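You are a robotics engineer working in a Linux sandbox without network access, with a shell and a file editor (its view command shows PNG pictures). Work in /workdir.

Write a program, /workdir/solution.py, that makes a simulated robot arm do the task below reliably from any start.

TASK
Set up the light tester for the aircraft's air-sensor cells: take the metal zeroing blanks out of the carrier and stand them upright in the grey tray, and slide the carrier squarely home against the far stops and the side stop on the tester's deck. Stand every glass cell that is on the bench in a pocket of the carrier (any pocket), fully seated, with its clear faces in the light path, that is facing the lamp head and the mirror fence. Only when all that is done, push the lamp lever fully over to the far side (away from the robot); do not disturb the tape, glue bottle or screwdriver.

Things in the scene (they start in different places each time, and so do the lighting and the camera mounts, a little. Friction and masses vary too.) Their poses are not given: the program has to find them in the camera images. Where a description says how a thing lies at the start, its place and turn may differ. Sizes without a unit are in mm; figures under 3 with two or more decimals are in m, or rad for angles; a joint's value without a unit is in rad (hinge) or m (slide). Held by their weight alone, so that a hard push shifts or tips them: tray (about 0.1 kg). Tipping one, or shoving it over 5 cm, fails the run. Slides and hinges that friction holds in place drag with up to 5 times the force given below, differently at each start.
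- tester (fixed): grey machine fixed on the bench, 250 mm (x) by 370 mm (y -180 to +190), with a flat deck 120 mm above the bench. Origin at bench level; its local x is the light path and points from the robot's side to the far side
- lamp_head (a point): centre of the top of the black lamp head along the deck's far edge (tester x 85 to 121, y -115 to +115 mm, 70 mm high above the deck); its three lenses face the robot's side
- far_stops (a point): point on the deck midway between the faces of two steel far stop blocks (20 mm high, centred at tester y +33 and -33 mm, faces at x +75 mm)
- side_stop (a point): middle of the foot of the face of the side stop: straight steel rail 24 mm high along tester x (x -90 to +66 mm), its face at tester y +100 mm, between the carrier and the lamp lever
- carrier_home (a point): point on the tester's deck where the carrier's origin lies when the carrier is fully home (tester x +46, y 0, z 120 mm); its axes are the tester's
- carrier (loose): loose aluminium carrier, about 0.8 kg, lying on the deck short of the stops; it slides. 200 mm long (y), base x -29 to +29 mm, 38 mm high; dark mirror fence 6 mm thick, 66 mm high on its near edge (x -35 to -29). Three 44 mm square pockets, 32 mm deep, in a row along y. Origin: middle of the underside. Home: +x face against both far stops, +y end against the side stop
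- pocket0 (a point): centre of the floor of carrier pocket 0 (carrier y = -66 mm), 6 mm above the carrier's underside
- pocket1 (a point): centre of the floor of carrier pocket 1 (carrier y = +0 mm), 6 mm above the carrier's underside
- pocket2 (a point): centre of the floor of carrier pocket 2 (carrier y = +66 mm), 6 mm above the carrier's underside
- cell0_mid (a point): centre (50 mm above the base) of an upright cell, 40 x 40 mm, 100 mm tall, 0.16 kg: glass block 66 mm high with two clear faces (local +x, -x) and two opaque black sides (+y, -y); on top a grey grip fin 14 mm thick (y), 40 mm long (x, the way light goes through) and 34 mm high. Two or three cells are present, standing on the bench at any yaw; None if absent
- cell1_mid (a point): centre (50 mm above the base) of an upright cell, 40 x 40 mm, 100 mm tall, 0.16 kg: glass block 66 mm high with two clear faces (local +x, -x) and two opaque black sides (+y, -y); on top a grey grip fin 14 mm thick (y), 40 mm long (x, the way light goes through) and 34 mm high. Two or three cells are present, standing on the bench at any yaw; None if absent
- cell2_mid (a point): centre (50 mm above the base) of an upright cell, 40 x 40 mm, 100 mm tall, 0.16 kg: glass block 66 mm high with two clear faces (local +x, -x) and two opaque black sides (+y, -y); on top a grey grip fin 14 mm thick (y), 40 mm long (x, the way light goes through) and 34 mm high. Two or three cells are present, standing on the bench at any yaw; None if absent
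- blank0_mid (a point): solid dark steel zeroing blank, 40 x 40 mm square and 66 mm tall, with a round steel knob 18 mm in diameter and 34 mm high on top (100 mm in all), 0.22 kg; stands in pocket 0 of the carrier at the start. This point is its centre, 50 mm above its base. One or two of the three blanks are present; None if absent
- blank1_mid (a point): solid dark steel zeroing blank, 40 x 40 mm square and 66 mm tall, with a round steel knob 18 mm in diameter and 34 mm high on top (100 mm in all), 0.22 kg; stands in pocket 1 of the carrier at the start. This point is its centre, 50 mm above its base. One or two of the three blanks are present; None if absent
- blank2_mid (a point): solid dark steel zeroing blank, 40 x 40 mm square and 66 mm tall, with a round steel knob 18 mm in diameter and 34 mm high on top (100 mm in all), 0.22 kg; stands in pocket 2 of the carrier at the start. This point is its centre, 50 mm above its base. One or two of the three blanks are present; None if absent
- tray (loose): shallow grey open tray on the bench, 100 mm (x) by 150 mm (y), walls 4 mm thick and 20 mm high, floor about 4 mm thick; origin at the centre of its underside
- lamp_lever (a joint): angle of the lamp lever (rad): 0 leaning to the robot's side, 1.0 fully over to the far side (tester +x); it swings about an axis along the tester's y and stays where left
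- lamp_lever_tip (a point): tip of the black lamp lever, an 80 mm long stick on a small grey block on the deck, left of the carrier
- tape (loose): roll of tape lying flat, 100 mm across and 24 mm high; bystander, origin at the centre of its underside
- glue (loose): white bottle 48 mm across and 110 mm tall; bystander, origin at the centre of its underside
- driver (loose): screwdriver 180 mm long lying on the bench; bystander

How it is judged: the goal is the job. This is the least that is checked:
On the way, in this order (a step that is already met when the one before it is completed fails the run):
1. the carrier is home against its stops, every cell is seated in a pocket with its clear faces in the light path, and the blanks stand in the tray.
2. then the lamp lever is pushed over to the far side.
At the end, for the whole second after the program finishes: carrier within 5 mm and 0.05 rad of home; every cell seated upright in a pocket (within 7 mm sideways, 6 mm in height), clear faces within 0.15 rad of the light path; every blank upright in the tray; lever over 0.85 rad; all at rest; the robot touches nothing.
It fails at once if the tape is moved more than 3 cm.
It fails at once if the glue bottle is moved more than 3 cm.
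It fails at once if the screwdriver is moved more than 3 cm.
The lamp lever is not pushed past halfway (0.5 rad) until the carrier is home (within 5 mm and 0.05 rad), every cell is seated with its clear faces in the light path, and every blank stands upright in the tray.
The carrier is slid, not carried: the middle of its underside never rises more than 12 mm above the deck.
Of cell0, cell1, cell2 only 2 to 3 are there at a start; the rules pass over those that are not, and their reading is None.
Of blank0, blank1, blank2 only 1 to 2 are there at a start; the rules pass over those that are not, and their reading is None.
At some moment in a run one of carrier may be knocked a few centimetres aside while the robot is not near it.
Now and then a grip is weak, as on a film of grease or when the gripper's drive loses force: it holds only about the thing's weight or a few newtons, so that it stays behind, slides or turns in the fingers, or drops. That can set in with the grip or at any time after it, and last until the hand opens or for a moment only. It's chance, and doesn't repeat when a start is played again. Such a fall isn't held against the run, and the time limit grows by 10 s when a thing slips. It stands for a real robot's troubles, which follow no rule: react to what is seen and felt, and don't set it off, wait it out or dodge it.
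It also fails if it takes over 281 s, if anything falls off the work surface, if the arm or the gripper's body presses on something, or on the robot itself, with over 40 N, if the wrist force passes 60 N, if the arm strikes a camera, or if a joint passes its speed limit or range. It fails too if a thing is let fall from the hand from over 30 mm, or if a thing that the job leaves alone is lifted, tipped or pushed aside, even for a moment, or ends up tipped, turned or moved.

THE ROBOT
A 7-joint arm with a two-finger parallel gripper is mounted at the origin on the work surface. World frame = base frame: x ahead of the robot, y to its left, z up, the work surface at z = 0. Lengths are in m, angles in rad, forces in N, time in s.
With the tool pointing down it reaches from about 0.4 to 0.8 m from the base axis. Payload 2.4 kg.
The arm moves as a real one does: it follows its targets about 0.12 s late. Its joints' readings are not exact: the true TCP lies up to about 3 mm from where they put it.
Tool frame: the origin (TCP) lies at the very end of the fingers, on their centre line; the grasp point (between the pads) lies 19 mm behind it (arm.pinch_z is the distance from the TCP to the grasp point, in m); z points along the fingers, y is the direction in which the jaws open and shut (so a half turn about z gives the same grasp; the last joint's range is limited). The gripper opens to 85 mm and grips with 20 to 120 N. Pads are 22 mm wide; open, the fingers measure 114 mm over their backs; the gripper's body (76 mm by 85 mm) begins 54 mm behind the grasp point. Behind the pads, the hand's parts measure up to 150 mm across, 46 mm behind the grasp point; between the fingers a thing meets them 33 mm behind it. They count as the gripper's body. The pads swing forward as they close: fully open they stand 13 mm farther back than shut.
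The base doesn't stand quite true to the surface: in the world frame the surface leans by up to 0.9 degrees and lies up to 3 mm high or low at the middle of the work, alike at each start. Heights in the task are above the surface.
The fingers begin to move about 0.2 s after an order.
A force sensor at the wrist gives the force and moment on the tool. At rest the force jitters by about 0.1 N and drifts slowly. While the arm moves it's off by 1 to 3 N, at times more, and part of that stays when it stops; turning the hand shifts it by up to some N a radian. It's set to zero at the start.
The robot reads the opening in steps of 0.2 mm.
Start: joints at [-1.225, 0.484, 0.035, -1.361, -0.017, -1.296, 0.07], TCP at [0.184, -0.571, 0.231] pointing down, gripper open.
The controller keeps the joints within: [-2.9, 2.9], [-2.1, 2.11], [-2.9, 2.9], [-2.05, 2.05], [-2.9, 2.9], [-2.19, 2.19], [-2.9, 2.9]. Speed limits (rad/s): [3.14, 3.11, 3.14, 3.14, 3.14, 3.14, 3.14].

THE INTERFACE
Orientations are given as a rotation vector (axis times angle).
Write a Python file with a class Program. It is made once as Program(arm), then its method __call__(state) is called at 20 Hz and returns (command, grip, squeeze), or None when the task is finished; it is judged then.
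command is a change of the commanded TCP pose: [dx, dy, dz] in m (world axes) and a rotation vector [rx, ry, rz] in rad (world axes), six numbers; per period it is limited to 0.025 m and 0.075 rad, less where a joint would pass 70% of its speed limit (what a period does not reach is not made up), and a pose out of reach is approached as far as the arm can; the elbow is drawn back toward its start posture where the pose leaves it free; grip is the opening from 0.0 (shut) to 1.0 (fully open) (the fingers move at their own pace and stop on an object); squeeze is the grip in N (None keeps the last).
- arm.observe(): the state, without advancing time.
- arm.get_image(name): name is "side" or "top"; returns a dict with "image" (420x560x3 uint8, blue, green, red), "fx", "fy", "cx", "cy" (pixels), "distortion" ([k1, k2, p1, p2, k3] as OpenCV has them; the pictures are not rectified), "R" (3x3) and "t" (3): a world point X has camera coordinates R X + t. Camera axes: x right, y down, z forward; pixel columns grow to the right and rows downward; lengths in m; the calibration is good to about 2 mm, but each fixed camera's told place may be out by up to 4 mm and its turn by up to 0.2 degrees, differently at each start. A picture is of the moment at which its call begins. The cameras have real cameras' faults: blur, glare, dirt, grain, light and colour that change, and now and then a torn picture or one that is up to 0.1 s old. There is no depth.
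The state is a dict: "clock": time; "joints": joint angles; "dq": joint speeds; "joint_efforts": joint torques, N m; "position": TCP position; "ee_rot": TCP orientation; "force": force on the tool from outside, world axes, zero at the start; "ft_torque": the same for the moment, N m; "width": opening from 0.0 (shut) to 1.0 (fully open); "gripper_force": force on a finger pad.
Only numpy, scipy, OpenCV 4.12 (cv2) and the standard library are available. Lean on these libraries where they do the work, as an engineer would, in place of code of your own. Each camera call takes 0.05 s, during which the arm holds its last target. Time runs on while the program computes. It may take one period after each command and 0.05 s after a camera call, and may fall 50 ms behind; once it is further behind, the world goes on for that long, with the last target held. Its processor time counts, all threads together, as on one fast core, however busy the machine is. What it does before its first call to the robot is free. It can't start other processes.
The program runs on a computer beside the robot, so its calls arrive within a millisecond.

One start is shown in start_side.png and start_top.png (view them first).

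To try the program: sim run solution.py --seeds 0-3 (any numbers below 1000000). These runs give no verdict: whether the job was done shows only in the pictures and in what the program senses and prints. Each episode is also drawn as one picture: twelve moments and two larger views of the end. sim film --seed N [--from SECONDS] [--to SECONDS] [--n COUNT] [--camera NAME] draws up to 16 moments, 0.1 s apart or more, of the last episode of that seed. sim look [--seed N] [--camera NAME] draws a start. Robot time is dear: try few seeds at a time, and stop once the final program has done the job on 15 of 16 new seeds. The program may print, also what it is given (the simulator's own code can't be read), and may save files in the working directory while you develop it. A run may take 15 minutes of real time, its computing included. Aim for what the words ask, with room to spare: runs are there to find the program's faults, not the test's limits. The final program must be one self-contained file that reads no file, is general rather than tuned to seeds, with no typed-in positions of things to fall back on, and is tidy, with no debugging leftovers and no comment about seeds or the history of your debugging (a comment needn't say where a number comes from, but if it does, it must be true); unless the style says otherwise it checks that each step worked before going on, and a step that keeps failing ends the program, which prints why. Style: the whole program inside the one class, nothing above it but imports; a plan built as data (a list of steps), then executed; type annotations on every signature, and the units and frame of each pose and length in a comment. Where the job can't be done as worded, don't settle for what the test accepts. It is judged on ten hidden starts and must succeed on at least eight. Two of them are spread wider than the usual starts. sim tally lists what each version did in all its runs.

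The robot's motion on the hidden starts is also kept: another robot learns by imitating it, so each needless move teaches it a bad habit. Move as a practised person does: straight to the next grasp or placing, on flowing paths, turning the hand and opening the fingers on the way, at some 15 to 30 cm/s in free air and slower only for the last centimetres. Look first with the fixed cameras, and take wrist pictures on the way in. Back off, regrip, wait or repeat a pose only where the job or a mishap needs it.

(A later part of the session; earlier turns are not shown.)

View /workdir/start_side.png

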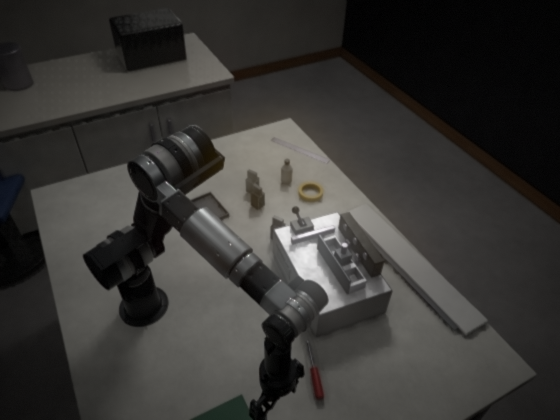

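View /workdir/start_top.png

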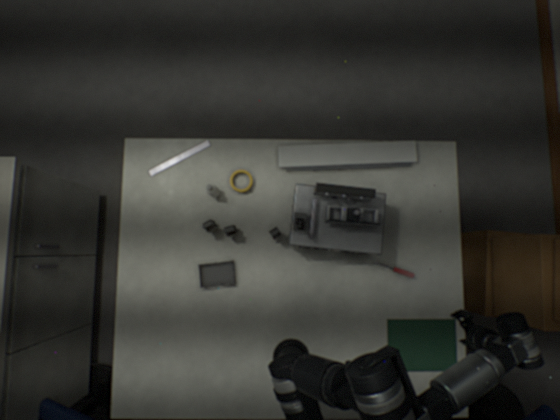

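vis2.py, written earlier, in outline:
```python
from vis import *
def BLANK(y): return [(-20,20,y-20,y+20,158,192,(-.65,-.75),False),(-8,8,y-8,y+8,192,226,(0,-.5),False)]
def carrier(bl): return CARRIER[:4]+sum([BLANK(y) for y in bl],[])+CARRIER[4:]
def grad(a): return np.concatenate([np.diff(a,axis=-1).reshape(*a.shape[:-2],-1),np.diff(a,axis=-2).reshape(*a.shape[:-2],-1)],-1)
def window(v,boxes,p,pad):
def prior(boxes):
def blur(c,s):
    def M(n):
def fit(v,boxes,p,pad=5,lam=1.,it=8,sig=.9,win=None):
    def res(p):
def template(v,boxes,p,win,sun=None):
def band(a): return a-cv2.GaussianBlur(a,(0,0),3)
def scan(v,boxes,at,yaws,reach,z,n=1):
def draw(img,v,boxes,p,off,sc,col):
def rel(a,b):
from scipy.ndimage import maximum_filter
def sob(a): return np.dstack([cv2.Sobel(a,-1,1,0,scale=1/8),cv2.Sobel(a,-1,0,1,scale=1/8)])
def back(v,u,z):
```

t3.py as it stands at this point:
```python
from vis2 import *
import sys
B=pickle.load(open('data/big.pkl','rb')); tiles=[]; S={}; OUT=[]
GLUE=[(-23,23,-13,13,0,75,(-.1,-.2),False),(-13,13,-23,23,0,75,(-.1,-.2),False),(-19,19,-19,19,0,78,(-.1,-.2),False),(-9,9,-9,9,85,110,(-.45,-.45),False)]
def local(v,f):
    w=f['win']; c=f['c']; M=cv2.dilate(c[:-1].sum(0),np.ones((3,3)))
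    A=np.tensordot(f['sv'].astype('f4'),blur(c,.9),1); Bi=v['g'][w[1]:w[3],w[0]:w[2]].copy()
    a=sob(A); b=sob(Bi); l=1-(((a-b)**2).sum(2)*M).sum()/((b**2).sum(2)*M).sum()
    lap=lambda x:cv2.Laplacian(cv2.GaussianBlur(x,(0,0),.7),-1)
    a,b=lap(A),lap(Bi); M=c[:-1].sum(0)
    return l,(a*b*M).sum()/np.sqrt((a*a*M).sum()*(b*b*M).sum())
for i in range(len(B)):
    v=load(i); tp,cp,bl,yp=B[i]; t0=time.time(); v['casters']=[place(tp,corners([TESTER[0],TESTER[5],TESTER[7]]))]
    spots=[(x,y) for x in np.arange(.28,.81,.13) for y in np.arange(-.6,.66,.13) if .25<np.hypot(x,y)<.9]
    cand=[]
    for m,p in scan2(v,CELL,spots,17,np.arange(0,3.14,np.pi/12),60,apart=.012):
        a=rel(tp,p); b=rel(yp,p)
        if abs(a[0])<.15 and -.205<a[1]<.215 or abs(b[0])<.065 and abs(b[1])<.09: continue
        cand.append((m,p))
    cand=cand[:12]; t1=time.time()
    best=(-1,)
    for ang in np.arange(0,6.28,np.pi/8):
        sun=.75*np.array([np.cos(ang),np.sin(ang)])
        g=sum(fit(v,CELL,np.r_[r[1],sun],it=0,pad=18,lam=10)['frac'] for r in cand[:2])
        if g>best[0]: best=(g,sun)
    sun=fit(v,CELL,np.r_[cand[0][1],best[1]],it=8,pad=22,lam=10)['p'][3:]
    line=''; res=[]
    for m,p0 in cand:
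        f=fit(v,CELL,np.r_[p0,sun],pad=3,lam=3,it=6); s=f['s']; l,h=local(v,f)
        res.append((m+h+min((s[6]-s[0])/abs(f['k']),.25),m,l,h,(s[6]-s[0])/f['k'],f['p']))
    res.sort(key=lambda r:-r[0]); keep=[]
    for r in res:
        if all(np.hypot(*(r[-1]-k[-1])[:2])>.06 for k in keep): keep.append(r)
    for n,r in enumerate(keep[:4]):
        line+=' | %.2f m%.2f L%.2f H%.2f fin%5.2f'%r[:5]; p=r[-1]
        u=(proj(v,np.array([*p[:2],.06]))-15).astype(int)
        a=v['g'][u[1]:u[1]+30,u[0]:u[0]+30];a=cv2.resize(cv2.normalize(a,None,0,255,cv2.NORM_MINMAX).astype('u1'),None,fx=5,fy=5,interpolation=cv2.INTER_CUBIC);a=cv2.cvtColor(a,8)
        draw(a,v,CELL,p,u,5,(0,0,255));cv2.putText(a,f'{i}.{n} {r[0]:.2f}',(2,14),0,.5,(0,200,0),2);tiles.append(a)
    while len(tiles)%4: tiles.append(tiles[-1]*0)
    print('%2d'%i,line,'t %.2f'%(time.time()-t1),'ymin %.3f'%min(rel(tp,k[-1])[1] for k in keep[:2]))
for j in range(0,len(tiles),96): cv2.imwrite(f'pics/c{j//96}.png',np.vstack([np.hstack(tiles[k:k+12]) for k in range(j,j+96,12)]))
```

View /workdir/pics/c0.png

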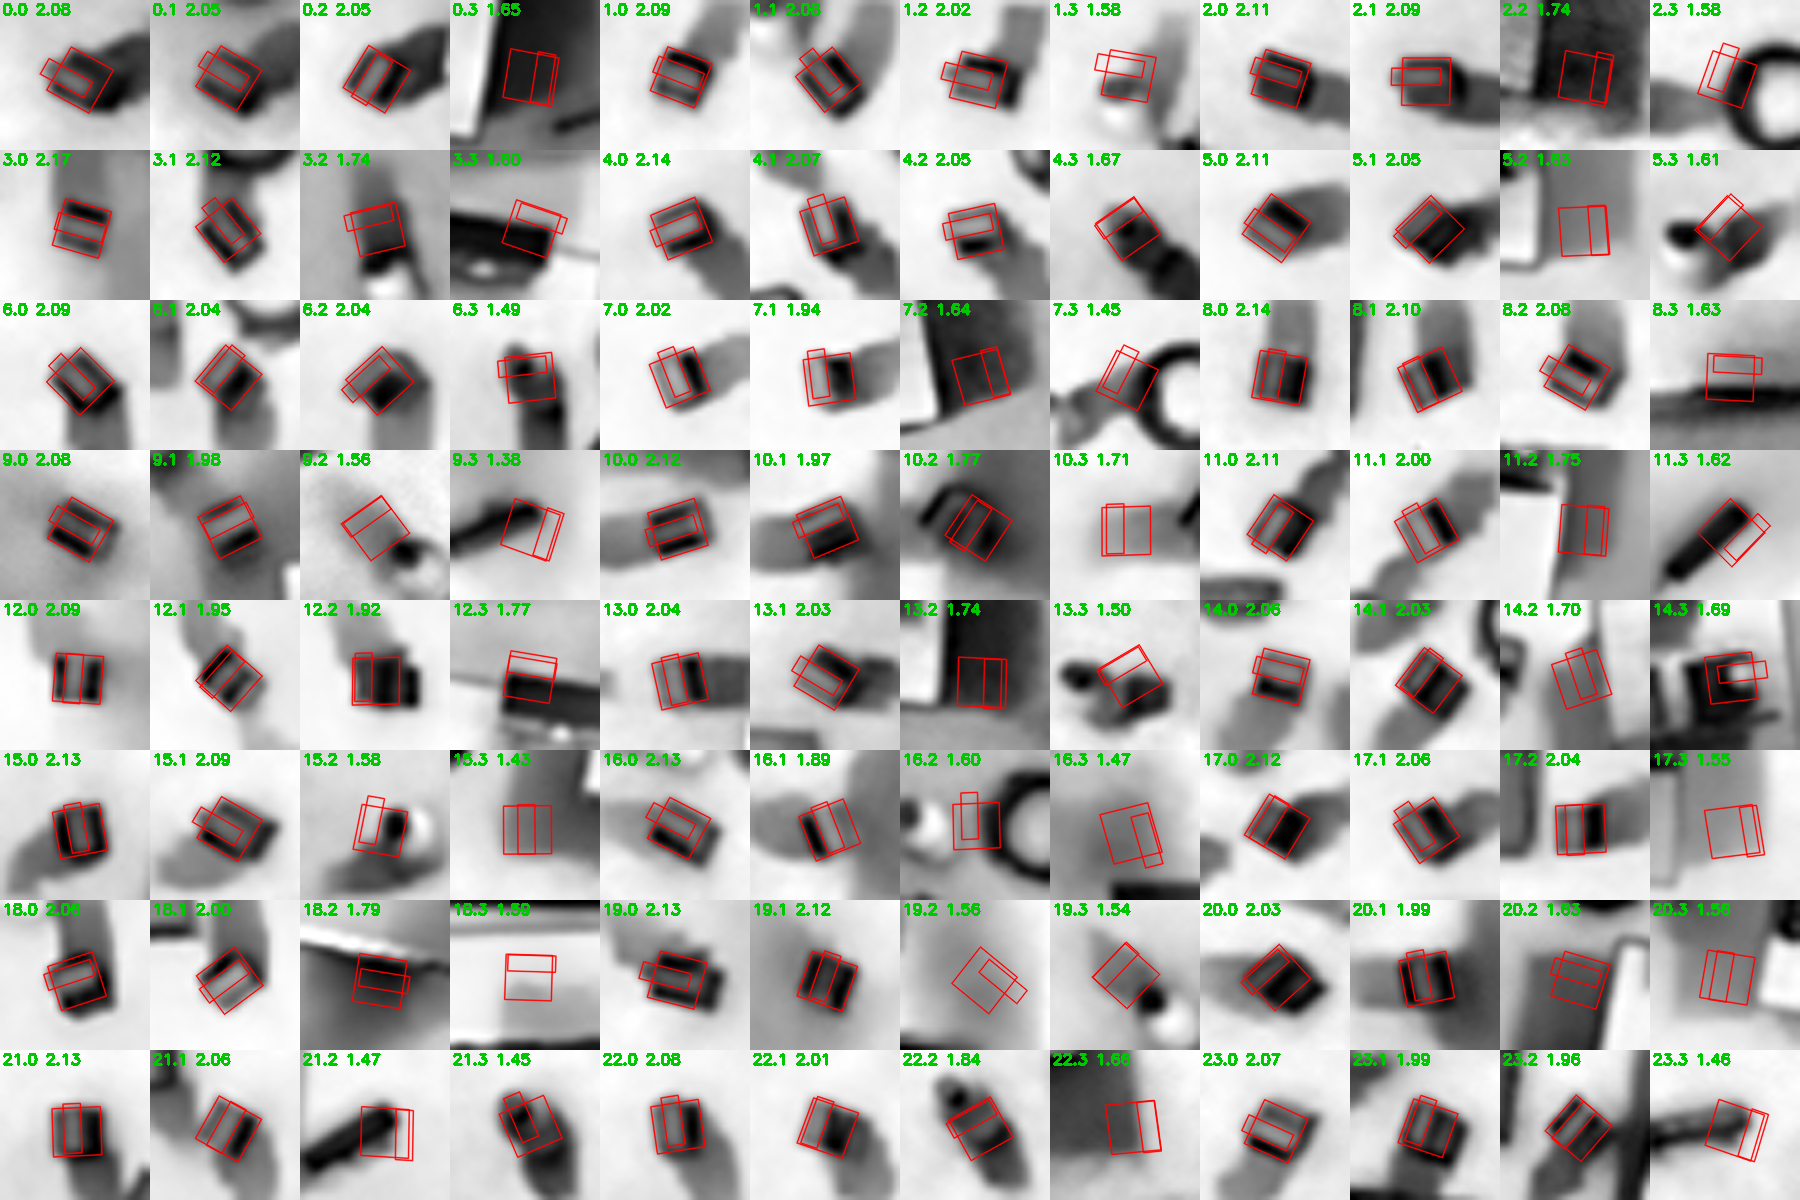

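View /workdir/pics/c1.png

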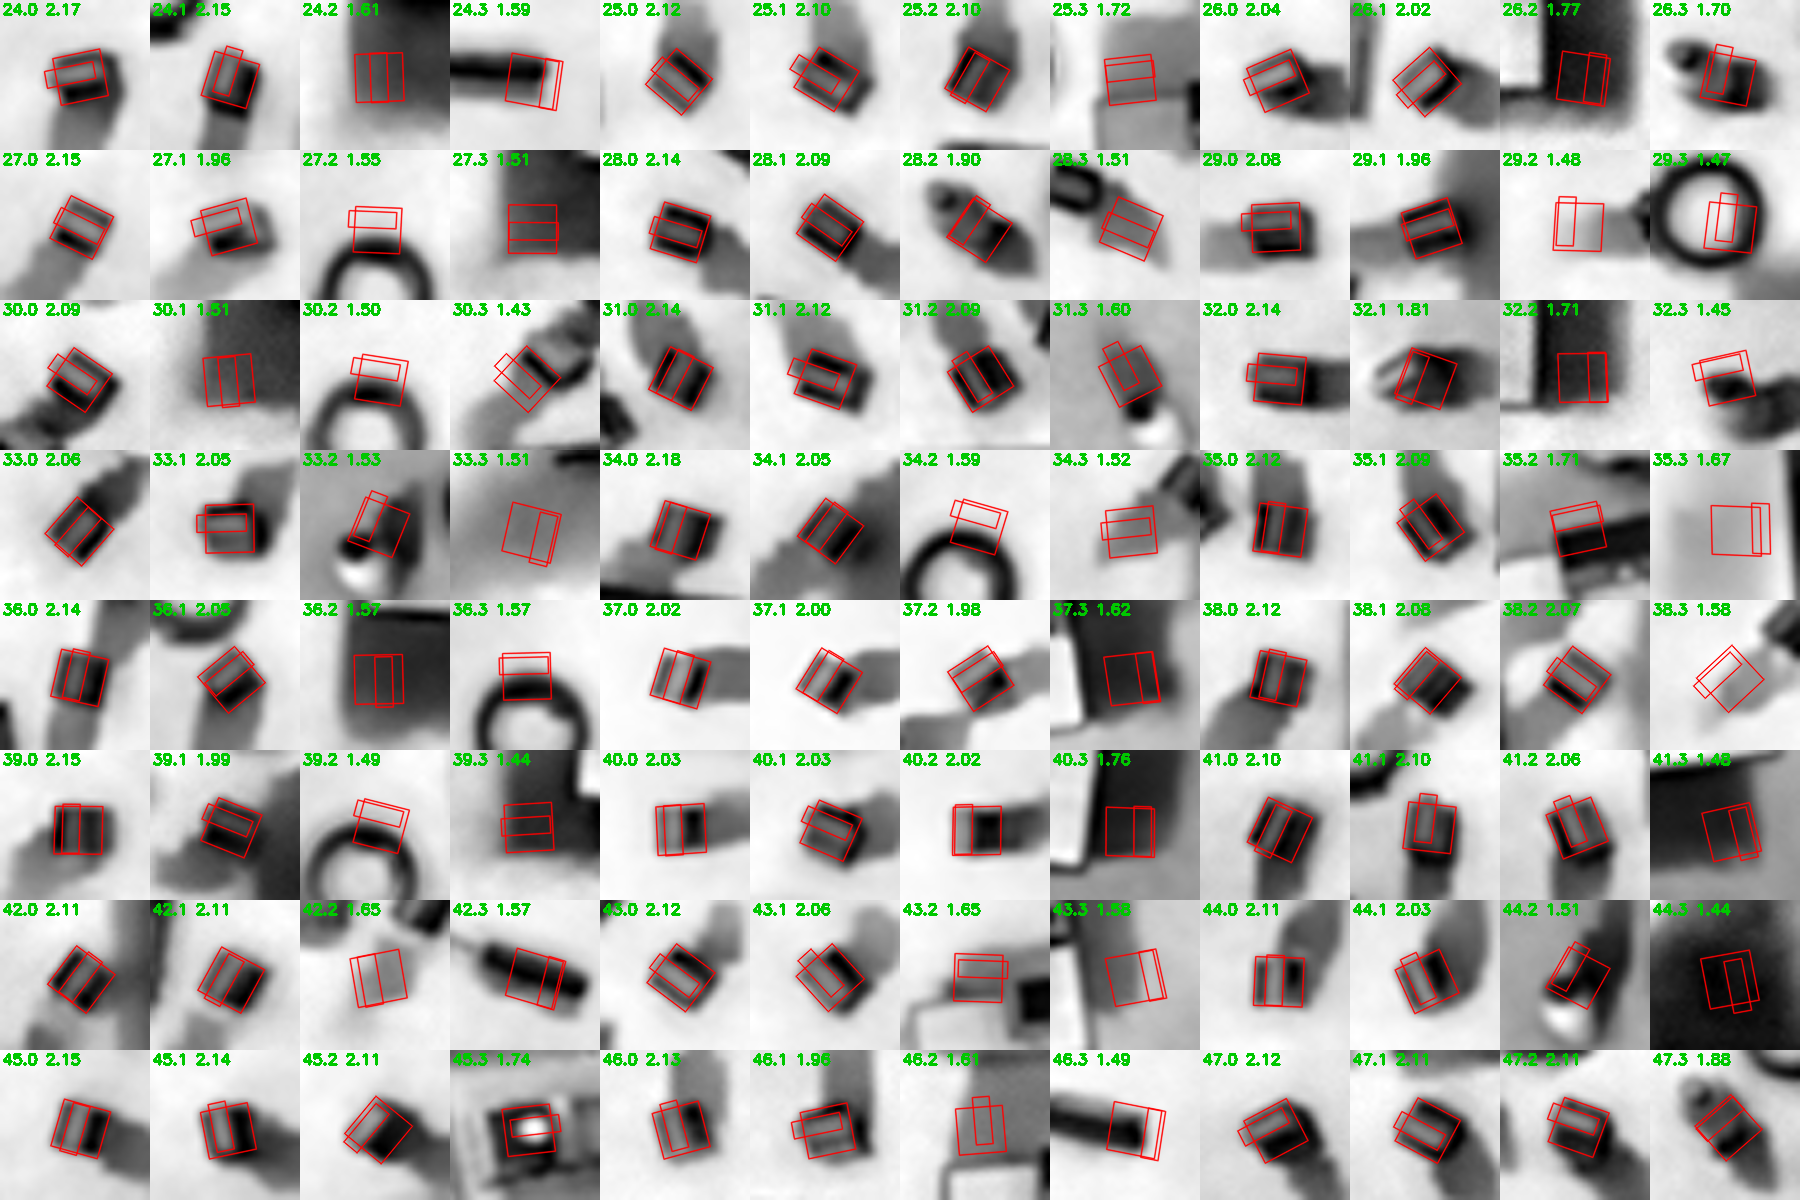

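```bash
cd /workdir; cat >> vis2.py <<'E'
def feat(a,soft=.03,wl=2.5):
    a=cv2.GaussianBlur(a,(0,0),.5)
    G=np.dstack([sob(a),wl*cv2.Laplacian(cv2.GaussianBlur(a,(0,0),.6),-1)])
    return G/np.sqrt(np.sqrt((G**2).sum(2,keepdims=True))+soft)
def scan3(v,boxes,spots,reach,yaws,n,apart=.03,sun=None,floor=.002,wl=2.5):
    if ('F',wl) not in v: v['F',wl]=feat(np.log(v['g']+10),wl=wl)
    G=v['F',wl]; E=(G**2).sum(2); v=dict(v,casters=[])
    z=corners(boxes)[...,2].max()*.5+corners(boxes)[...,2].min()*.5; out=[]
    for at in spots:
        best=None; u0=proj(v,np.array([*at,z]))
        for yaw in yaws:
            p=(*at,yaw); w=window(v,boxes,p,3)
            if w[0]<=reach or w[1]<=reach or w[2]+reach>=G.shape[1] or w[3]+reach>=G.shape[0]: continue
            c,l=render(v,boxes,p,w,sun); M=cv2.dilate(c[l<6*len(boxes)].sum(0),np.ones((3,3)))
            T=feat(np.log(1.1+cv2.GaussianBlur(np.tensordot(prior(boxes)[l].astype('f4'),c,1),(0,0),.9)),wl=wl)
            T=T*M[...,None]/np.sqrt(((T**2).sum(2)*M).sum())
            sl=np.s_[w[1]-reach:w[3]+reach,w[0]-reach:w[2]+reach]
            r=cv2.matchTemplate(G[sl],T,cv2.TM_CCORR)/np.sqrt(cv2.matchTemplate(E[sl],M,cv2.TM_CCORR)+M.sum()*floor)
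            if best is None: best,arg=r,np.full(r.shape,yaw)
            else: arg[r>best]=yaw; best=np.maximum(best,r)
        if best is None: continue
        r,c=np.nonzero(best==maximum_filter(best,3))
        k=np.argsort(-best[r,c])[:n]; r,c=r[k],c[k]
        xy=back(v,u0+np.c_[c,r]-reach,z)
        out+=[(best[a,b],np.r_[q,arg[a,b]]) for a,b,q in zip(r,c,xy)]
    out.sort(key=lambda o:-o[0]); keep=[]
    for o in out:
        if all(np.hypot(*(o[1]-k[1])[:2])>apart for k in keep): keep.append(o)
        if len(keep)==n: break
    return keep
E
cat > t4.py <<'E'
from vis2 import *
from multiprocessing import Pool
B=pickle.load(open('data/big.pkl','rb'))
def one(i):
    v=load(i); o='%2d '%i
    for boxes,fl,wl in ((TESTER[-1:],.1,0),(TESTER[2:],.1,0),(TESTER[2:],.1,1.5),(TESTER,.1,1.5)):
        t=time.time(); sc=scan3(v,boxes,[(.55,y) for y in(-.25,.1)],55,np.arange(-.6,.61,.06),30,floor=fl,wl=wl,apart=.06)
        o+=' | %s %.2f %.2f'%('ok ' if np.hypot(*(sc[0][1]-B[i][0])[:2])<.02 else str(sc[0][1].round(2)),sc[1][0]/sc[0][0],time.time()-t)
    return o
print('\n'.join(Pool(4).map(one,range(48))))
E
python3 t4.py
```

```text
 0  | ok  0.66 0.18 | ok  0.56 0.24 | ok  0.55 0.24 | ok  0.63 0.34
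 1  | ok  0.72 0.16 | ok  0.58 0.27 | ok  0.62 0.23 | ok  0.56 0.31
 2  | ok  0.62 0.18 | ok  0.60 0.24 | ok  0.66 0.25 | ok  0.67 0.34
 3  | ok  0.68 0.17 | ok  0.52 0.23 | ok  0.53 0.23 | ok  0.56 0.32
 4  | ok  0.79 0.17 | ok  0.68 0.24 | ok  0.68 0.23 | ok  0.57 0.34
 5  | ok  0.74 0.17 | ok  0.60 0.23 | ok  0.65 0.25 | ok  0.72 0.33
 6  | ok  0.66 0.19 | ok  0.62 0.26 | ok  0.59 0.24 | ok  0.61 0.33
 7  | ok  0.70 0.17 | ok  0.64 0.23 | ok  0.68 0.23 | ok  0.67 0.31
 8  | ok  0.66 0.17 | ok  0.53 0.23 | ok  0.57 0.24 | ok  0.52 0.34
 9  | ok  0.55 0.18 | ok  0.53 0.23 | ok  0.55 0.22 | ok  0.62 0.29
10  | ok  0.70 0.16 | ok  0.60 0.22 | ok  0.58 0.21 | ok  0.73 0.29
11  | ok  0.66 0.16 | ok  0.60 0.23 | ok  0.61 0.23 | ok  0.54 0.32
12  | ok  0.75 0.17 | ok  0.61 0.23 | ok  0.69 0.23 | ok  0.66 0.29
13  | ok  0.73 0.16 | ok  0.66 0.21 | ok  0.62 0.21 | ok  0.60 0.28
14  | [ 0.57 -0.14  0.12] 0.93 0.16 | [ 0.57 -0.14  0.12] 0.70 0.23 | [ 0.57 -0.14  0.12] 0.70 0.23 | [ 0.57 -0.14  0.12] 0.81 0.33
15  | ok  0.68 0.16 | ok  0.59 0.22 | ok  0.59 0.23 | ok  0.59 0.29
16  | ok  0.72 0.15 | ok  0.63 0.20 | ok  0.61 0.22 | ok  0.63 0.30
17  | ok  0.72 0.17 | ok  0.58 0.22 | ok  0.57 0.23 | ok  0.56 0.33
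18  | [ 0.56 -0.12 -0.12] 0.92 0.18 | [ 0.56 -0.11 -0.18] 0.74 0.23 | [ 0.56 -0.11 -0.18] 0.77 0.22 | [ 0.56 -0.1  -0.18] 0.71 0.30
19  | ok  0.64 0.15 | ok  0.56 0.20 | ok  0.63 0.21 | ok  0.65 0.31
20  | ok  0.70 0.16 | ok  0.62 0.24 | ok  0.61 0.25 | ok  0.58 0.32
21  | ok  0.70 0.18 | ok  0.63 0.26 | ok  0.61 0.23 | ok  0.60 0.30
22  | ok  0.82 0.15 | ok  0.61 0.21 | ok  0.68 0.23 | ok  0.75 0.33
23  | ok  0.64 0.17 | ok  0.56 0.24 | ok  0.55 0.24 | ok  0.58 0.33
24  | ok  0.83 0.17 | ok  0.65 0.23 | ok  0.66 0.23 | ok  0.73 0.32
25  | ok  0.70 0.16 | ok  0.57 0.22 | ok  0.62 0.24 | ok  0.56 0.31
26  | ok  0.75 0.15 | ok  0.55 0.21 | ok  0.57 0.22 | ok  0.54 0.30
27  | ok  0.70 0.18 | ok  0.54 0.25 | ok  0.51 0.25 | ok  0.59 0.34
28  | ok  0.76 0.17 | ok  0.64 0.24 | ok  0.70 0.26 | ok  0.65 0.34
29  | ok  0.78 0.16 | ok  0.68 0.21 | ok  0.70 0.21 | ok  0.72 0.29
30  | ok  0.74 0.17 | ok  0.66 0.22 | ok  0.56 0.23 | ok  0.57 0.32
31  | ok  0.76 0.16 | ok  0.54 0.24 | ok  0.60 0.25 | ok  0.59 0.33
32  | ok  0.68 0.17 | ok  0.58 0.23 | ok  0.61 0.23 | ok  0.58 0.34
33  | ok  0.73 0.17 | ok  0.54 0.23 | ok  0.60 0.24 | ok  0.63 0.33
34  | ok  0.69 0.17 | ok  0.63 0.25 | ok  0.55 0.25 | ok  0.56 0.31
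35  | ok  0.69 0.16 | ok  0.69 0.22 | ok  0.65 0.22 | ok  0.70 0.33
36  | ok  0.67 0.15 | ok  0.64 0.22 | ok  0.51 0.22 | ok  0.46 0.29
37  | ok  0.53 0.16 | ok  0.63 0.21 | ok  0.69 0.22 | ok  0.70 0.31
38  | ok  0.78 0.16 | ok  0.68 0.22 | ok  0.57 0.24 | ok  0.60 0.32
39  | [ 0.35  0.01 -0.12] 0.90 0.16 | ok  0.85 0.21 | ok  0.85 0.21 | ok  0.82 0.27
40  | ok  0.74 0.15 | ok  0.49 0.20 | ok  0.47 0.21 | ok  0.55 0.29
41  | ok  0.70 0.15 | ok  0.64 0.19 | ok  0.56 0.19 | ok  0.52 0.28
42  | ok  0.76 0.17 | ok  0.64 0.22 | ok  0.54 0.21 | ok  0.66 0.32
43  | ok  0.70 0.16 | ok  0.56 0.22 | ok  0.56 0.21 | ok  0.53 0.29
44  | ok  0.70 0.15 | ok  0.63 0.21 | ok  0.62 0.20 | ok  0.58 0.29
45  | [ 0.56 -0.17  0.18] 0.74 0.17 | [ 0.55 -0.16  0.18] 0.73 0.21 | [ 0.55 -0.16  0.18] 0.72 0.22 | [ 0.55 -0.16  0.18] 0.68 0.33
46  | ok  0.78 0.17 | ok  0.63 0.22 | ok  0.70 0.24 | ok  0.56 0.31
47  | ok  0.72 0.17 | ok  0.66 0.21 | ok  0.56 0.23 | ok  0.67 0.32
```

```bash
cd /workdir; sed -i '/^    sc=\[(m+/d; s/sc=scan2(v,TESTER\[-1:\].*/sc=scan3(v,TESTER[2:],[(.55,y) for y in(-.25,.1)],55,np.arange(-.6,.61,.06),2,floor=.1,wl=1.5)/' t2.py; python3 t2.py | sed -n '15p;19p;46p'
cat > t3.py <<'E'
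from vis2 import *
import sys
from multiprocessing import Pool
B=pickle.load(open('data/big.pkl','rb'))
WL=float(sys.argv[1])
GLUE=[(-23,23,-13,13,0,75,(-.1,-.25),False),(-13,13,-23,23,0,75,(-.1,-.25),False),(-19,19,-19,19,0,78,(-.1,-.25),False),(-9,9,-9,9,90,110,(-.45,-.45),False)]
def local(v,f):
    w=f['win']; c=f['c']; M=cv2.dilate(c[:-1].sum(0),np.ones((3,3)))
    A=np.tensordot(f['sv'].astype('f4'),blur(c,.9),1); Bi=v['g'][w[1]:w[3],w[0]:w[2]].copy()
    a=sob(A); b=sob(Bi); l=1-(((a-b)**2).sum(2)*M).sum()/((b**2).sum(2)*M).sum()
    lap=lambda x:cv2.Laplacian(cv2.GaussianBlur(x,(0,0),.7),-1)
    a,b=lap(A),lap(Bi); M=c[:-1].sum(0)
    return l,(a*b*M).sum()/np.sqrt((a*a*M).sum()*(b*b*M).sum())
def one(i):
    tiles=[]
    v=load(i); tp,cp,bl,yp=B[i]; t0=time.time(); v['casters']=[place(tp,corners([TESTER[0],TESTER[5],TESTER[7]]))]
    spots=[(x,y) for x in np.arange(.28,.81,.13) for y in np.arange(-.6,.66,.13) if .25<np.hypot(x,y)<.9]
    cand=[]
    for m,p in scan3(v,CELL,spots,17,np.arange(0,3.14,np.pi/12),80,apart=.008,wl=WL,floor=.005):
        a=rel(tp,p); b=rel(yp,p)
        if abs(a[0])<.15 and -.205<a[1]<.215 or abs(b[0])<.065 and abs(b[1])<.09: continue
        cand.append((m,p))
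    cand=cand[:14]; t1=time.time()
    best=(-1,)
    for ang in np.arange(0,6.28,np.pi/8):
        sun=.75*np.array([np.cos(ang),np.sin(ang)])
        g=sum(fit(v,CELL,np.r_[r[1],sun],it=0,pad=18,lam=10)['frac'] for r in cand[:2])
        if g>best[0]: best=(g,sun)
    sun=fit(v,CELL,np.r_[cand[0][1],best[1]],it=8,pad=22,lam=10)['p'][3:]
    line=''; res=[]
    for m,p0 in cand:
        f=fit(v,CELL,np.r_[p0,sun],pad=3,lam=3,it=6); s=f['s']; l,h=local(v,f)
        res.append((m+h+l,m,l,h,(s[6]-s[0])/f['k'],f['p']))
    res.sort(key=lambda r:-r[0]); keep=[]
    for r in res:
        if all(np.hypot(*(r[-1]-k[-1])[:2])>.06 for k in keep): keep.append(r)
    for n,r in enumerate(keep[:4]):
        p=r[-1]
        g=scan3(v,GLUE,[p[:2]],7,[0],1,sun=sun,wl=WL,floor=.005); g=g[0][0] if g else 0
        line+=' | %.2f m%.2f L%.2f H%.2f fin%5.2f'%r[:5]+' g%.2f'%g
        u=(proj(v,np.array([*p[:2],.06]))-15).astype(int)
        a=v['g'][u[1]:u[1]+30,u[0]:u[0]+30];a=cv2.resize(cv2.normalize(a,None,0,255,cv2.NORM_MINMAX).astype('u1'),None,fx=5,fy=5,interpolation=cv2.INTER_CUBIC);a=cv2.cvtColor(a,8)
        draw(a,v,CELL,p,u,5,(0,0,255));cv2.putText(a,f'{i}.{n} {r[0]:.2f}',(2,14),0,.5,(0,200,0),2);tiles.append(a)
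    while len(tiles)%4: tiles.append(tiles[-1]*0)
    return '%2d'%i+line,tiles,[k[0] for k in keep[:4]]
R=Pool(4).map(one,range(48)); tiles=sum([r[1] for r in R],[])
if len(sys.argv)>2: print('\n'.join(r[0] for r in R))
a=sorted((round(float(s),2),f'{i}.{n}') for i,r in enumerate(R) for n,s in enumerate(r[2])); print(WL,[x for x in a if 2.0<x[0]<2.6],len([x for x in a if x[0]>=2.6]))
for j in range(0,len(tiles),96): cv2.imwrite(f'pics/c{j//96}.png',np.vstack([np.hstack(tiles[k:k+12]) for k in range(j,j+96,12)]))
E
python3 t3.py 1.5; python3 t3.py 5; python3 t3.py 3 v
```

```text
14 T [0.37, 0.21] [ 0.568 -0.145  0.15 ] 0.25 C (-66, 66) 0.62 0.55 [ 0.79 -0.4   0.85] [ 0.009 -0.039  0.051] Y 0.96 0.53 [0.28 0.2  0.2 ]
18 T [0.34] [ 0.559 -0.104 -0.163] 0.14 C (-66, 0) 0.58 0.54 [ 0.91  0.94 -0.21] [ 0.022 -0.038  0.018] Y 0.83 0.59 [0.31 0.2  0.22]
45 T [0.35, 0.24] [ 0.549 -0.166  0.189] 0.35 C (66,) 0.71 0.60 [ 0.25 -0.11  0.95] [-0.004 -0.029 -0.051] Y 0.90 0.52 [0.29 0.19 0.21]
1.5 [(2.04, '10.2'), (2.04, '10.3'), (2.04, '25.3'), (2.05, '2.2'), (2.05, '42.2'), (2.07, '3.2'), (2.09, '4.3'), (2.12, '21.2'), (2.12, '24.2'), (2.13, '31.3'), (2.15, '12.3'), (2.17, '27.2'), (2.18, '22.2'), (2.22, '28.2'), (2.22, '47.3'), (2.27, '16.1'), (2.33, '10.1'), (2.35, '45.3'), (2.38, '12.2'), (2.4, '29.1'), (2.42, '37.2'), (2.42, '7.1'), (2.43, '46.1'), (2.44, '27.1'), (2.44, '9.1'), (2.46, '32.1'), (2.47, '23.2'), (2.48, '18.1'), (2.51, '11.1'), (2.52, '12.1'), (2.52, '20.1'), (2.52, '26.1'), (2.52, '33.1'), (2.53, '13.1'), (2.53, '37.1'), (2.53, '39.1'), (2.55, '21.1'), (2.55, '22.1'), (2.55, '26.0'), (2.55, '7.0'), (2.56, '34.1'), (2.56, '41.2'), (2.57, '40.2'), (2.57, '44.1'), (2.58, '23.1'), (2.58, '40.0'), (2.58, '40.1'), (2.58, '6.1'), (2.58, '6.2'), (2.59, '23.0'), (2.59, '37.0'), (2.59, '4.2'), (2.59, '41.1'), (2.59, '5.1')] 73
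5.0 [(2.01, '15.2'), (2.01, '3.2'), (2.03, '10.2'), (2.05, '21.2'), (2.05, '24.2'), (2.07, '23.3'), (2.08, '25.3'), (2.09, '31.3'), (2.1, '22.2'), (2.12, '12.3'), (2.13, '41.3'), (2.14, '28.2'), (2.14, '4.3'), (2.16, '47.3'), (2.21, '27.2'), (2.25, '10.1'), (2.29, '45.3'), (2.3, '16.1'), (2.34, '37.2'), (2.37, '12.2'), (2.37, '29.1'), (2.37, '7.1'), (2.38, '9.1'), (2.39, '27.1'), (2.4, '46.1'), (2.41, '32.1'), (2.44, '18.1'), (2.44, '26.1'), (2.45, '23.2'), (2.45, '37.1'), (2.46, '12.1'), (2.46, '20.1'), (2.46, '22.1'), (2.48, '33.1'), (2.49, '13.1'), (2.49, '6.1'), (2.49, '6.2'), (2.5, '40.2'), (2.5, '41.1'), (2.5, '41.2'), (2.5, '44.1'), (2.51, '14.1'), (2.51, '37.0'), (2.51, '4.2'), (2.51, '40.1'), (2.52, '11.1'), (2.52, '21.1'), (2.52, '26.0'), (2.53, '5.1'), (2.53, '7.0'), (2.54, '34.1'), (2.54, '39.1'), (2.55, '38.2'), (2.56, '23.1'), (2.56, '36.1'), (2.56, '40.0'), (2.57, '17.2'), (2.57, '23.0'), (2.57, '4.1'), (2.58, '0.2'), (2.58, '1.2'), (2.58, '12.0'), (2.58, '18.0'), (2.58, '19.1'), (2.58, '22.0'), (2.59, '0.1'), (2.59, '2.1'), (2.59, '29.0')] 59
 0 | 2.69 m0.76 L0.96 H0.97 fin 0.33 g0.47 | 2.61 m0.72 L0.94 H0.95 fin 0.41 g0.44 | 2.60 m0.74 L0.92 H0.93 fin 0.32 g0.49 | 1.54 m0.44 L0.48 H0.63 fin 0.10 g0.43
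 1 | 2.66 m0.83 L0.89 H0.93 fin 0.37 g0.47 | 2.64 m0.78 L0.92 H0.94 fin 0.37 g0.32 | 2.59 m0.81 L0.88 H0.89 fin 0.28 g0.40 | 1.75 m0.50 L0.58 H0.66 fin 0.94 g0.53
 2 | 2.69 m0.81 L0.94 H0.94 fin 0.26 g0.41 | 2.60 m0.75 L0.92 H0.93 fin 0.28 g0.38 | 1.93 m0.57 L0.59 H0.76 fin 0.28 g0.30 | 1.66 m0.48 L0.49 H0.69 fin 1.30 g0.46
 3 | 2.74 m0.92 L0.88 H0.94 fin 0.46 g0.48 | 2.71 m0.83 L0.94 H0.93 fin 0.34 g0.37 | 2.03 m0.63 L0.69 H0.72 fin 0.27 g0.39 | 1.71 m0.45 L0.51 H0.76 fin 0.44 g0.32
 4 | 2.69 m0.79 L0.93 H0.96 fin 0.41 g0.46 | 2.59 m0.78 L0.88 H0.93 fin 0.53 g0.36 | 2.54 m0.74 L0.89 H0.91 fin 0.50 g0.44 | 2.15 m0.64 L0.77 H0.73 fin 0.16 g0.38
 5 | 2.65 m0.79 L0.93 H0.93 fin 0.33 g0.45 | 2.55 m0.73 L0.91 H0.91 fin 0.24 g0.32 | 1.79 m0.51 L0.53 H0.75 fin 0.30 g0.39 | 1.69 m0.47 L0.52 H0.70 fin 0.71 g0.62
 6 | 2.70 m0.87 L0.91 H0.91 fin 0.31 g0.37 | 2.52 m0.72 L0.90 H0.90 fin 0.39 g0.38 | 2.52 m0.73 L0.91 H0.88 fin 0.33 g0.38 | 1.89 m0.53 L0.56 H0.81 fin 1.53 g0.54
 7 | 2.54 m0.83 L0.83 H0.88 fin 0.47 g0.39 | 2.39 m0.78 L0.82 H0.79 fin 0.48 g0.46 | 1.79 m0.54 L0.51 H0.74 fin 0.27 g0.27 | 1.54 m0.48 L0.48 H0.57 fin 0.97 g0.37
 8 | 2.74 m0.89 L0.94 H0.91 fin 0.31 g0.47 | 2.67 m0.84 L0.91 H0.92 fin 0.38 g0.34 | 2.64 m0.78 L0.94 H0.93 fin 0.30 g0.38 | 1.70 m0.47 L0.43 H0.80 fin 0.20 g0.29
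 9 | 2.62 m0.84 L0.87 H0.91 fin 0.45 g0.36 | 2.40 m0.62 L0.84 H0.94 fin 0.72 g0.42 | 1.85 m0.51 L0.69 H0.64 fin 0.16 g0.36 | 1.62 m0.46 L0.45 H0.72 fin 3.64 g0.35
10 | 2.67 m0.83 L0.91 H0.93 fin 0.38 g0.32 | 2.28 m0.68 L0.77 H0.83 fin 0.46 g0.36 | 2.03 m0.47 L0.66 H0.90 fin 0.21 g0.30 | 1.97 m0.56 L0.64 H0.78 fin 0.43 g0.38
11 | 2.70 m0.86 L0.93 H0.91 fin 0.34 g0.47 | 2.51 m0.85 L0.78 H0.88 fin 0.57 g0.41 | 1.88 m0.46 L0.64 H0.78 fin 0.30 g0.32 | 1.58 m0.47 L0.48 H0.64 fin 0.21 g0.38
12 | 2.60 m0.79 L0.87 H0.93 fin 0.57 g0.44 | 2.48 m0.76 L0.88 H0.84 fin 0.17 g0.34 | 2.37 m0.76 L0.77 H0.84 fin 0.35 g0.32 | 2.12 m0.60 L0.77 H0.75 fin-0.04 g0.36
13 | 2.60 m0.82 L0.89 H0.90 fin 0.40 g0.47 | 2.51 m0.76 L0.86 H0.89 fin 0.38 g0.39 | 1.92 m0.55 L0.52 H0.85 fin 0.20 g0.38 | 1.68 m0.45 L0.64 H0.59 fin 0.66 g0.46
14 | 2.63 m0.74 L0.95 H0.94 fin 0.22 g0.25 | 2.54 m0.73 L0.90 H0.91 fin 0.44 g0.44 | 1.68 m0.44 L0.48 H0.76 fin 0.15 g0.29 | 1.68 m0.45 L0.45 H0.79 fin 0.15 g0.30
15 | 2.71 m0.83 L0.93 H0.95 fin 0.32 g0.45 | 2.70 m0.82 L0.93 H0.94 fin 0.34 g0.52 | 1.78 m0.48 L0.59 H0.70 fin 1.13 g0.67 | 1.77 m0.47 L0.51 H0.79 fin 0.08 g0.29
16 | 2.74 m0.88 L0.93 H0.93 fin 0.41 g0.34 | 2.29 m0.77 L0.66 H0.86 fin 0.44 g0.45 | 1.67 m0.55 L0.45 H0.68 fin 0.80 g0.28 | 1.65 m0.51 L0.55 H0.59 fin 0.11 g0.52
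17 | 2.67 m0.84 L0.90 H0.92 fin 0.37 g0.41 | 2.63 m0.76 L0.94 H0.93 fin 0.30 g0.34 | 2.60 m0.74 L0.94 H0.92 fin 0.34 g0.41 | 1.77 m0.46 L0.60 H0.72 fin 0.16 g0.30
18 | 2.60 m0.75 L0.92 H0.93 fin 0.40 g0.52 | 2.46 m0.75 L0.81 H0.90 fin 0.45 g0.50 | 1.71 m0.50 L0.48 H0.73 fin 0.43 g0.33 | 1.59 m0.50 L0.44 H0.65 fin 0.27 g0.41
19 | 2.74 m0.86 L0.93 H0.95 fin 0.31 g0.43 | 2.60 m0.79 L0.90 H0.92 fin 0.37 g0.43 | 1.81 m0.56 L0.68 H0.57 fin 0.17 g0.38 | 1.65 m0.42 L0.45 H0.78 fin-6.46 g0.36
20 | 2.64 m0.81 L0.93 H0.90 fin 0.22 g0.37 | 2.48 m0.69 L0.87 H0.92 fin 0.38 g0.54 | 1.94 m0.53 L0.53 H0.88 fin 0.08 g0.42 | 1.71 m0.44 L0.41 H0.85 fin 0.43 g0.35
21 | 2.71 m0.88 L0.91 H0.92 fin 0.32 g0.49 | 2.53 m0.84 L0.80 H0.89 fin 0.41 g0.45 | 2.08 m0.60 L0.78 H0.70 fin-0.07 g0.59 | 1.73 m0.50 L0.45 H0.78 fin 0.12 g0.29
22 | 2.60 m0.78 L0.91 H0.91 fin 0.33 g0.42 | 2.50 m0.73 L0.91 H0.86 fin 0.36 g0.47 | 2.12 m0.64 L0.69 H0.79 fin 0.42 g0.51 | 1.87 m0.48 L0.60 H0.80 fin 0.02 g0.27
23 | 2.58 m0.78 L0.87 H0.92 fin 0.50 g0.58 | 2.57 m0.73 L0.92 H0.93 fin 0.26 g0.38 | 2.46 m0.71 L0.84 H0.91 fin 0.35 g0.37 | 2.04 m0.50 L0.67 H0.87 fin 0.12 g0.35
24 | 2.76 m0.86 L0.95 H0.95 fin 0.43 g0.41 | 2.75 m0.86 L0.95 H0.94 fin 0.33 g0.45 | 2.05 m0.58 L0.76 H0.71 fin 0.06 g0.31 | 1.98 m0.47 L0.63 H0.87 fin 0.11 g0.22
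25 | 2.71 m0.84 L0.93 H0.94 fin 0.30 g0.42 | 2.69 m0.83 L0.92 H0.94 fin 0.39 g0.37 | 2.61 m0.80 L0.89 H0.92 fin 0.29 g0.39 | 2.08 m0.52 L0.69 H0.87 fin 0.08 g0.32
26 | 2.52 m0.79 L0.86 H0.88 fin 0.39 g0.47 | 2.47 m0.68 L0.88 H0.91 fin 0.45 g0.35 | 1.99 m0.50 L0.77 H0.72 fin-0.14 g0.53 | 1.82 m0.52 L0.50 H0.80 fin 0.18 g0.28
27 | 2.77 m0.87 L0.94 H0.96 fin 0.47 g0.40 | 2.41 m0.75 L0.83 H0.83 fin 0.49 g0.47 | 2.20 m0.50 L0.82 H0.88 fin 0.11 g0.27 | 1.72 m0.50 L0.54 H0.68 fin 2.04 g0.41
28 | 2.76 m0.88 L0.93 H0.95 fin 0.33 g0.40 | 2.72 m0.84 L0.94 H0.94 fin 0.24 g0.40 | 2.17 m0.67 L0.72 H0.78 fin 0.41 g0.56 | 1.85 m0.53 L0.59 H0.73 fin 0.13 g0.37
29 | 2.60 m0.77 L0.93 H0.90 fin 0.28 g0.38 | 2.38 m0.66 L0.81 H0.91 fin 0.49 g0.43 | 1.66 m0.49 L0.40 H0.77 fin 0.09 g0.25 | 1.59 m0.45 L0.42 H0.72 fin 1.77 g0.29
30 | 2.73 m0.82 L0.94 H0.97 fin 0.41 g0.39 | 1.96 m0.60 L0.55 H0.82 fin 0.42 g0.44 | 1.77 m0.46 L0.58 H0.73 fin 0.63 g0.49 | 1.62 m0.45 L0.46 H0.71 fin 0.11 g0.27
31 | 2.74 m0.84 L0.95 H0.95 fin 0.37 g0.45 | 2.66 m0.83 L0.92 H0.92 fin 0.36 g0.32 | 2.66 m0.79 L0.93 H0.94 fin 0.43 g0.51 | 2.10 m0.65 L0.73 H0.72 fin 0.07 g0.41
32 | 2.77 m0.86 L0.95 H0.96 fin 0.25 g0.48 | 2.43 m0.59 L0.91 H0.93 fin 0.39 g0.34 | 1.86 m0.51 L0.62 H0.73 fin 0.21 g0.43 | 1.69 m0.53 L0.63 H0.53 fin 0.06 g0.67
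33 | 2.65 m0.76 L0.93 H0.95 fin 0.32 g0.43 | 2.49 m0.73 L0.86 H0.91 fin 0.34 g0.43 | 1.93 m0.50 L0.59 H0.84 fin 0.38 g0.28 | 1.92 m0.50 L0.59 H0.83 fin 2.08 g0.35
34 | 2.73 m0.84 L0.94 H0.94 fin 0.36 g0.46 | 2.55 m0.71 L0.88 H0.95 fin 0.31 g0.36 | 1.76 m0.46 L0.50 H0.80 fin 0.12 g0.23 | 1.68 m0.45 L0.48 H0.75 fin 0.99 g0.36
35 | 2.63 m0.79 L0.92 H0.93 fin 0.33 g0.27 | 2.62 m0.77 L0.92 H0.94 fin 0.32 g0.39 | 1.96 m0.53 L0.61 H0.82 fin 0.43 g0.32 | 1.84 m0.54 L0.65 H0.65 fin-0.02 g0.35
36 | 2.72 m0.87 L0.90 H0.95 fin 0.29 g0.47 | 2.58 m0.76 L0.90 H0.92 fin 0.32 g0.48 | 1.99 m0.48 L0.73 H0.79 fin 0.16 g0.30 | 1.90 m0.45 L0.73 H0.72 fin-0.31 g0.59
37 | 2.55 m0.78 L0.87 H0.90 fin 0.49 g0.45 | 2.49 m0.77 L0.85 H0.87 fin 0.47 g0.40 | 2.36 m0.73 L0.80 H0.83 fin 0.34 g0.33 | 1.82 m0.55 L0.52 H0.75 fin 0.13 g0.40
38 | 2.65 m0.83 L0.88 H0.93 fin 0.33 g0.41 | 2.62 m0.83 L0.86 H0.93 fin 0.48 g0.42 | 2.58 m0.75 L0.93 H0.89 fin 0.25 g0.37 | 1.72 m0.49 L0.57 H0.66 fin 0.65 g0.26
39 | 2.70 m0.84 L0.92 H0.94 fin 0.30 g0.49 | 2.53 m0.69 L0.90 H0.94 fin 0.29 g0.30 | 1.78 m0.50 L0.56 H0.72 fin 0.10 g0.29 | 1.74 m0.43 L0.61 H0.69 fin 0.08 g0.39
40 | 2.57 m0.79 L0.87 H0.91 fin 0.29 g0.45 | 2.54 m0.80 L0.90 H0.84 fin 0.39 g0.44 | 2.53 m0.75 L0.89 H0.88 fin 0.37 g0.50 | 1.95 m0.49 L0.63 H0.84 fin 0.59 g0.39
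41 | 2.62 m0.74 L0.94 H0.94 fin 0.23 g0.47 | 2.53 m0.69 L0.91 H0.92 fin 0.35 g0.36 | 2.52 m0.73 L0.88 H0.92 fin 0.34 g0.41 | 2.10 m0.50 L0.70 H0.90 fin 0.09 g0.27
42 | 2.70 m0.85 L0.93 H0.92 fin 0.38 g0.41 | 2.69 m0.86 L0.88 H0.95 fin 0.42 g0.42 | 1.96 m0.59 L0.71 H0.66 fin-0.01 g0.39 | 1.90 m0.59 L0.65 H0.65 fin 0.19 g0.33
43 | 2.74 m0.86 L0.92 H0.96 fin 0.46 g0.41 | 2.61 m0.83 L0.88 H0.89 fin 0.35 g0.30 | 1.87 m0.45 L0.68 H0.74 fin 0.60 g0.28 | 1.72 m0.49 L0.56 H0.67 fin 1.06 g0.43
44 | 2.68 m0.83 L0.92 H0.94 fin 0.46 g0.42 | 2.52 m0.70 L0.90 H0.91 fin 0.45 g0.35 | 1.76 m0.46 L0.63 H0.67 fin 0.22 g0.45 | 1.64 m0.47 L0.53 H0.64 fin 0.48 g0.23
45 | 2.77 m0.87 L0.94 H0.96 fin 0.45 g0.40 | 2.70 m0.78 L0.95 H0.97 fin 0.43 g0.44 | 2.66 m0.81 L0.92 H0.93 fin 0.42 g0.44 | 2.31 m0.65 L0.88 H0.79 fin-0.01 g0.54
46 | 2.70 m0.86 L0.91 H0.93 fin 0.41 g0.40 | 2.41 m0.70 L0.84 H0.87 fin 0.31 g0.35 | 1.92 m0.52 L0.56 H0.84 fin 0.14 g0.35 | 1.72 m0.45 L0.52 H0.75 fin 0.69 g0.31
47 | 2.74 m0.84 L0.95 H0.95 fin 0.41 g0.44 | 2.69 m0.83 L0.92 H0.94 fin 0.42 g0.38 | 2.66 m0.77 L0.93 H0.96 fin 0.41 g0.44 | 2.16 m0.62 L0.82 H0.72 fin 0.03 g0.40
3.0 [(2.03, '10.2'), (2.03, '3.2'), (2.04, '23.3'), (2.05, '24.2'), (2.08, '21.2'), (2.08, '25.3'), (2.1, '31.3'), (2.1, '41.3'), (2.12, '12.3'), (2.12, '22.2'), (2.15, '4.3'), (2.16, '47.3'), (2.17, '28.2'), (2.2, '27.2'), (2.28, '10.1'), (2.29, '16.1'), (2.31, '45.3'), (2.36, '37.2'), (2.37, '12.2'), (2.38, '29.1'), (2.39, '7.1'), (2.4, '9.1'), (2.41, '27.1'), (2.41, '46.1'), (2.43, '32.1'), (2.46, '18.1'), (2.46, '23.2'), (2.47, '26.1'), (2.48, '12.1'), (2.48, '20.1'), (2.49, '33.1'), (2.49, '37.1'), (2.5, '22.1'), (2.51, '11.1'), (2.51, '13.1'), (2.52, '26.0'), (2.52, '41.2'), (2.52, '44.1'), (2.52, '6.1'), (2.52, '6.2'), (2.53, '21.1'), (2.53, '39.1'), (2.53, '40.2'), (2.53, '41.1'), (2.54, '14.1'), (2.54, '4.2'), (2.54, '40.1'), (2.54, '7.0'), (2.55, '34.1'), (2.55, '37.0'), (2.55, '5.1'), (2.57, '23.1'), (2.57, '40.0'), (2.58, '23.0'), (2.58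, '36.1'), (2.58, '38.2'), (2.59, '1.2'), (2.59, '4.1')] 68
```

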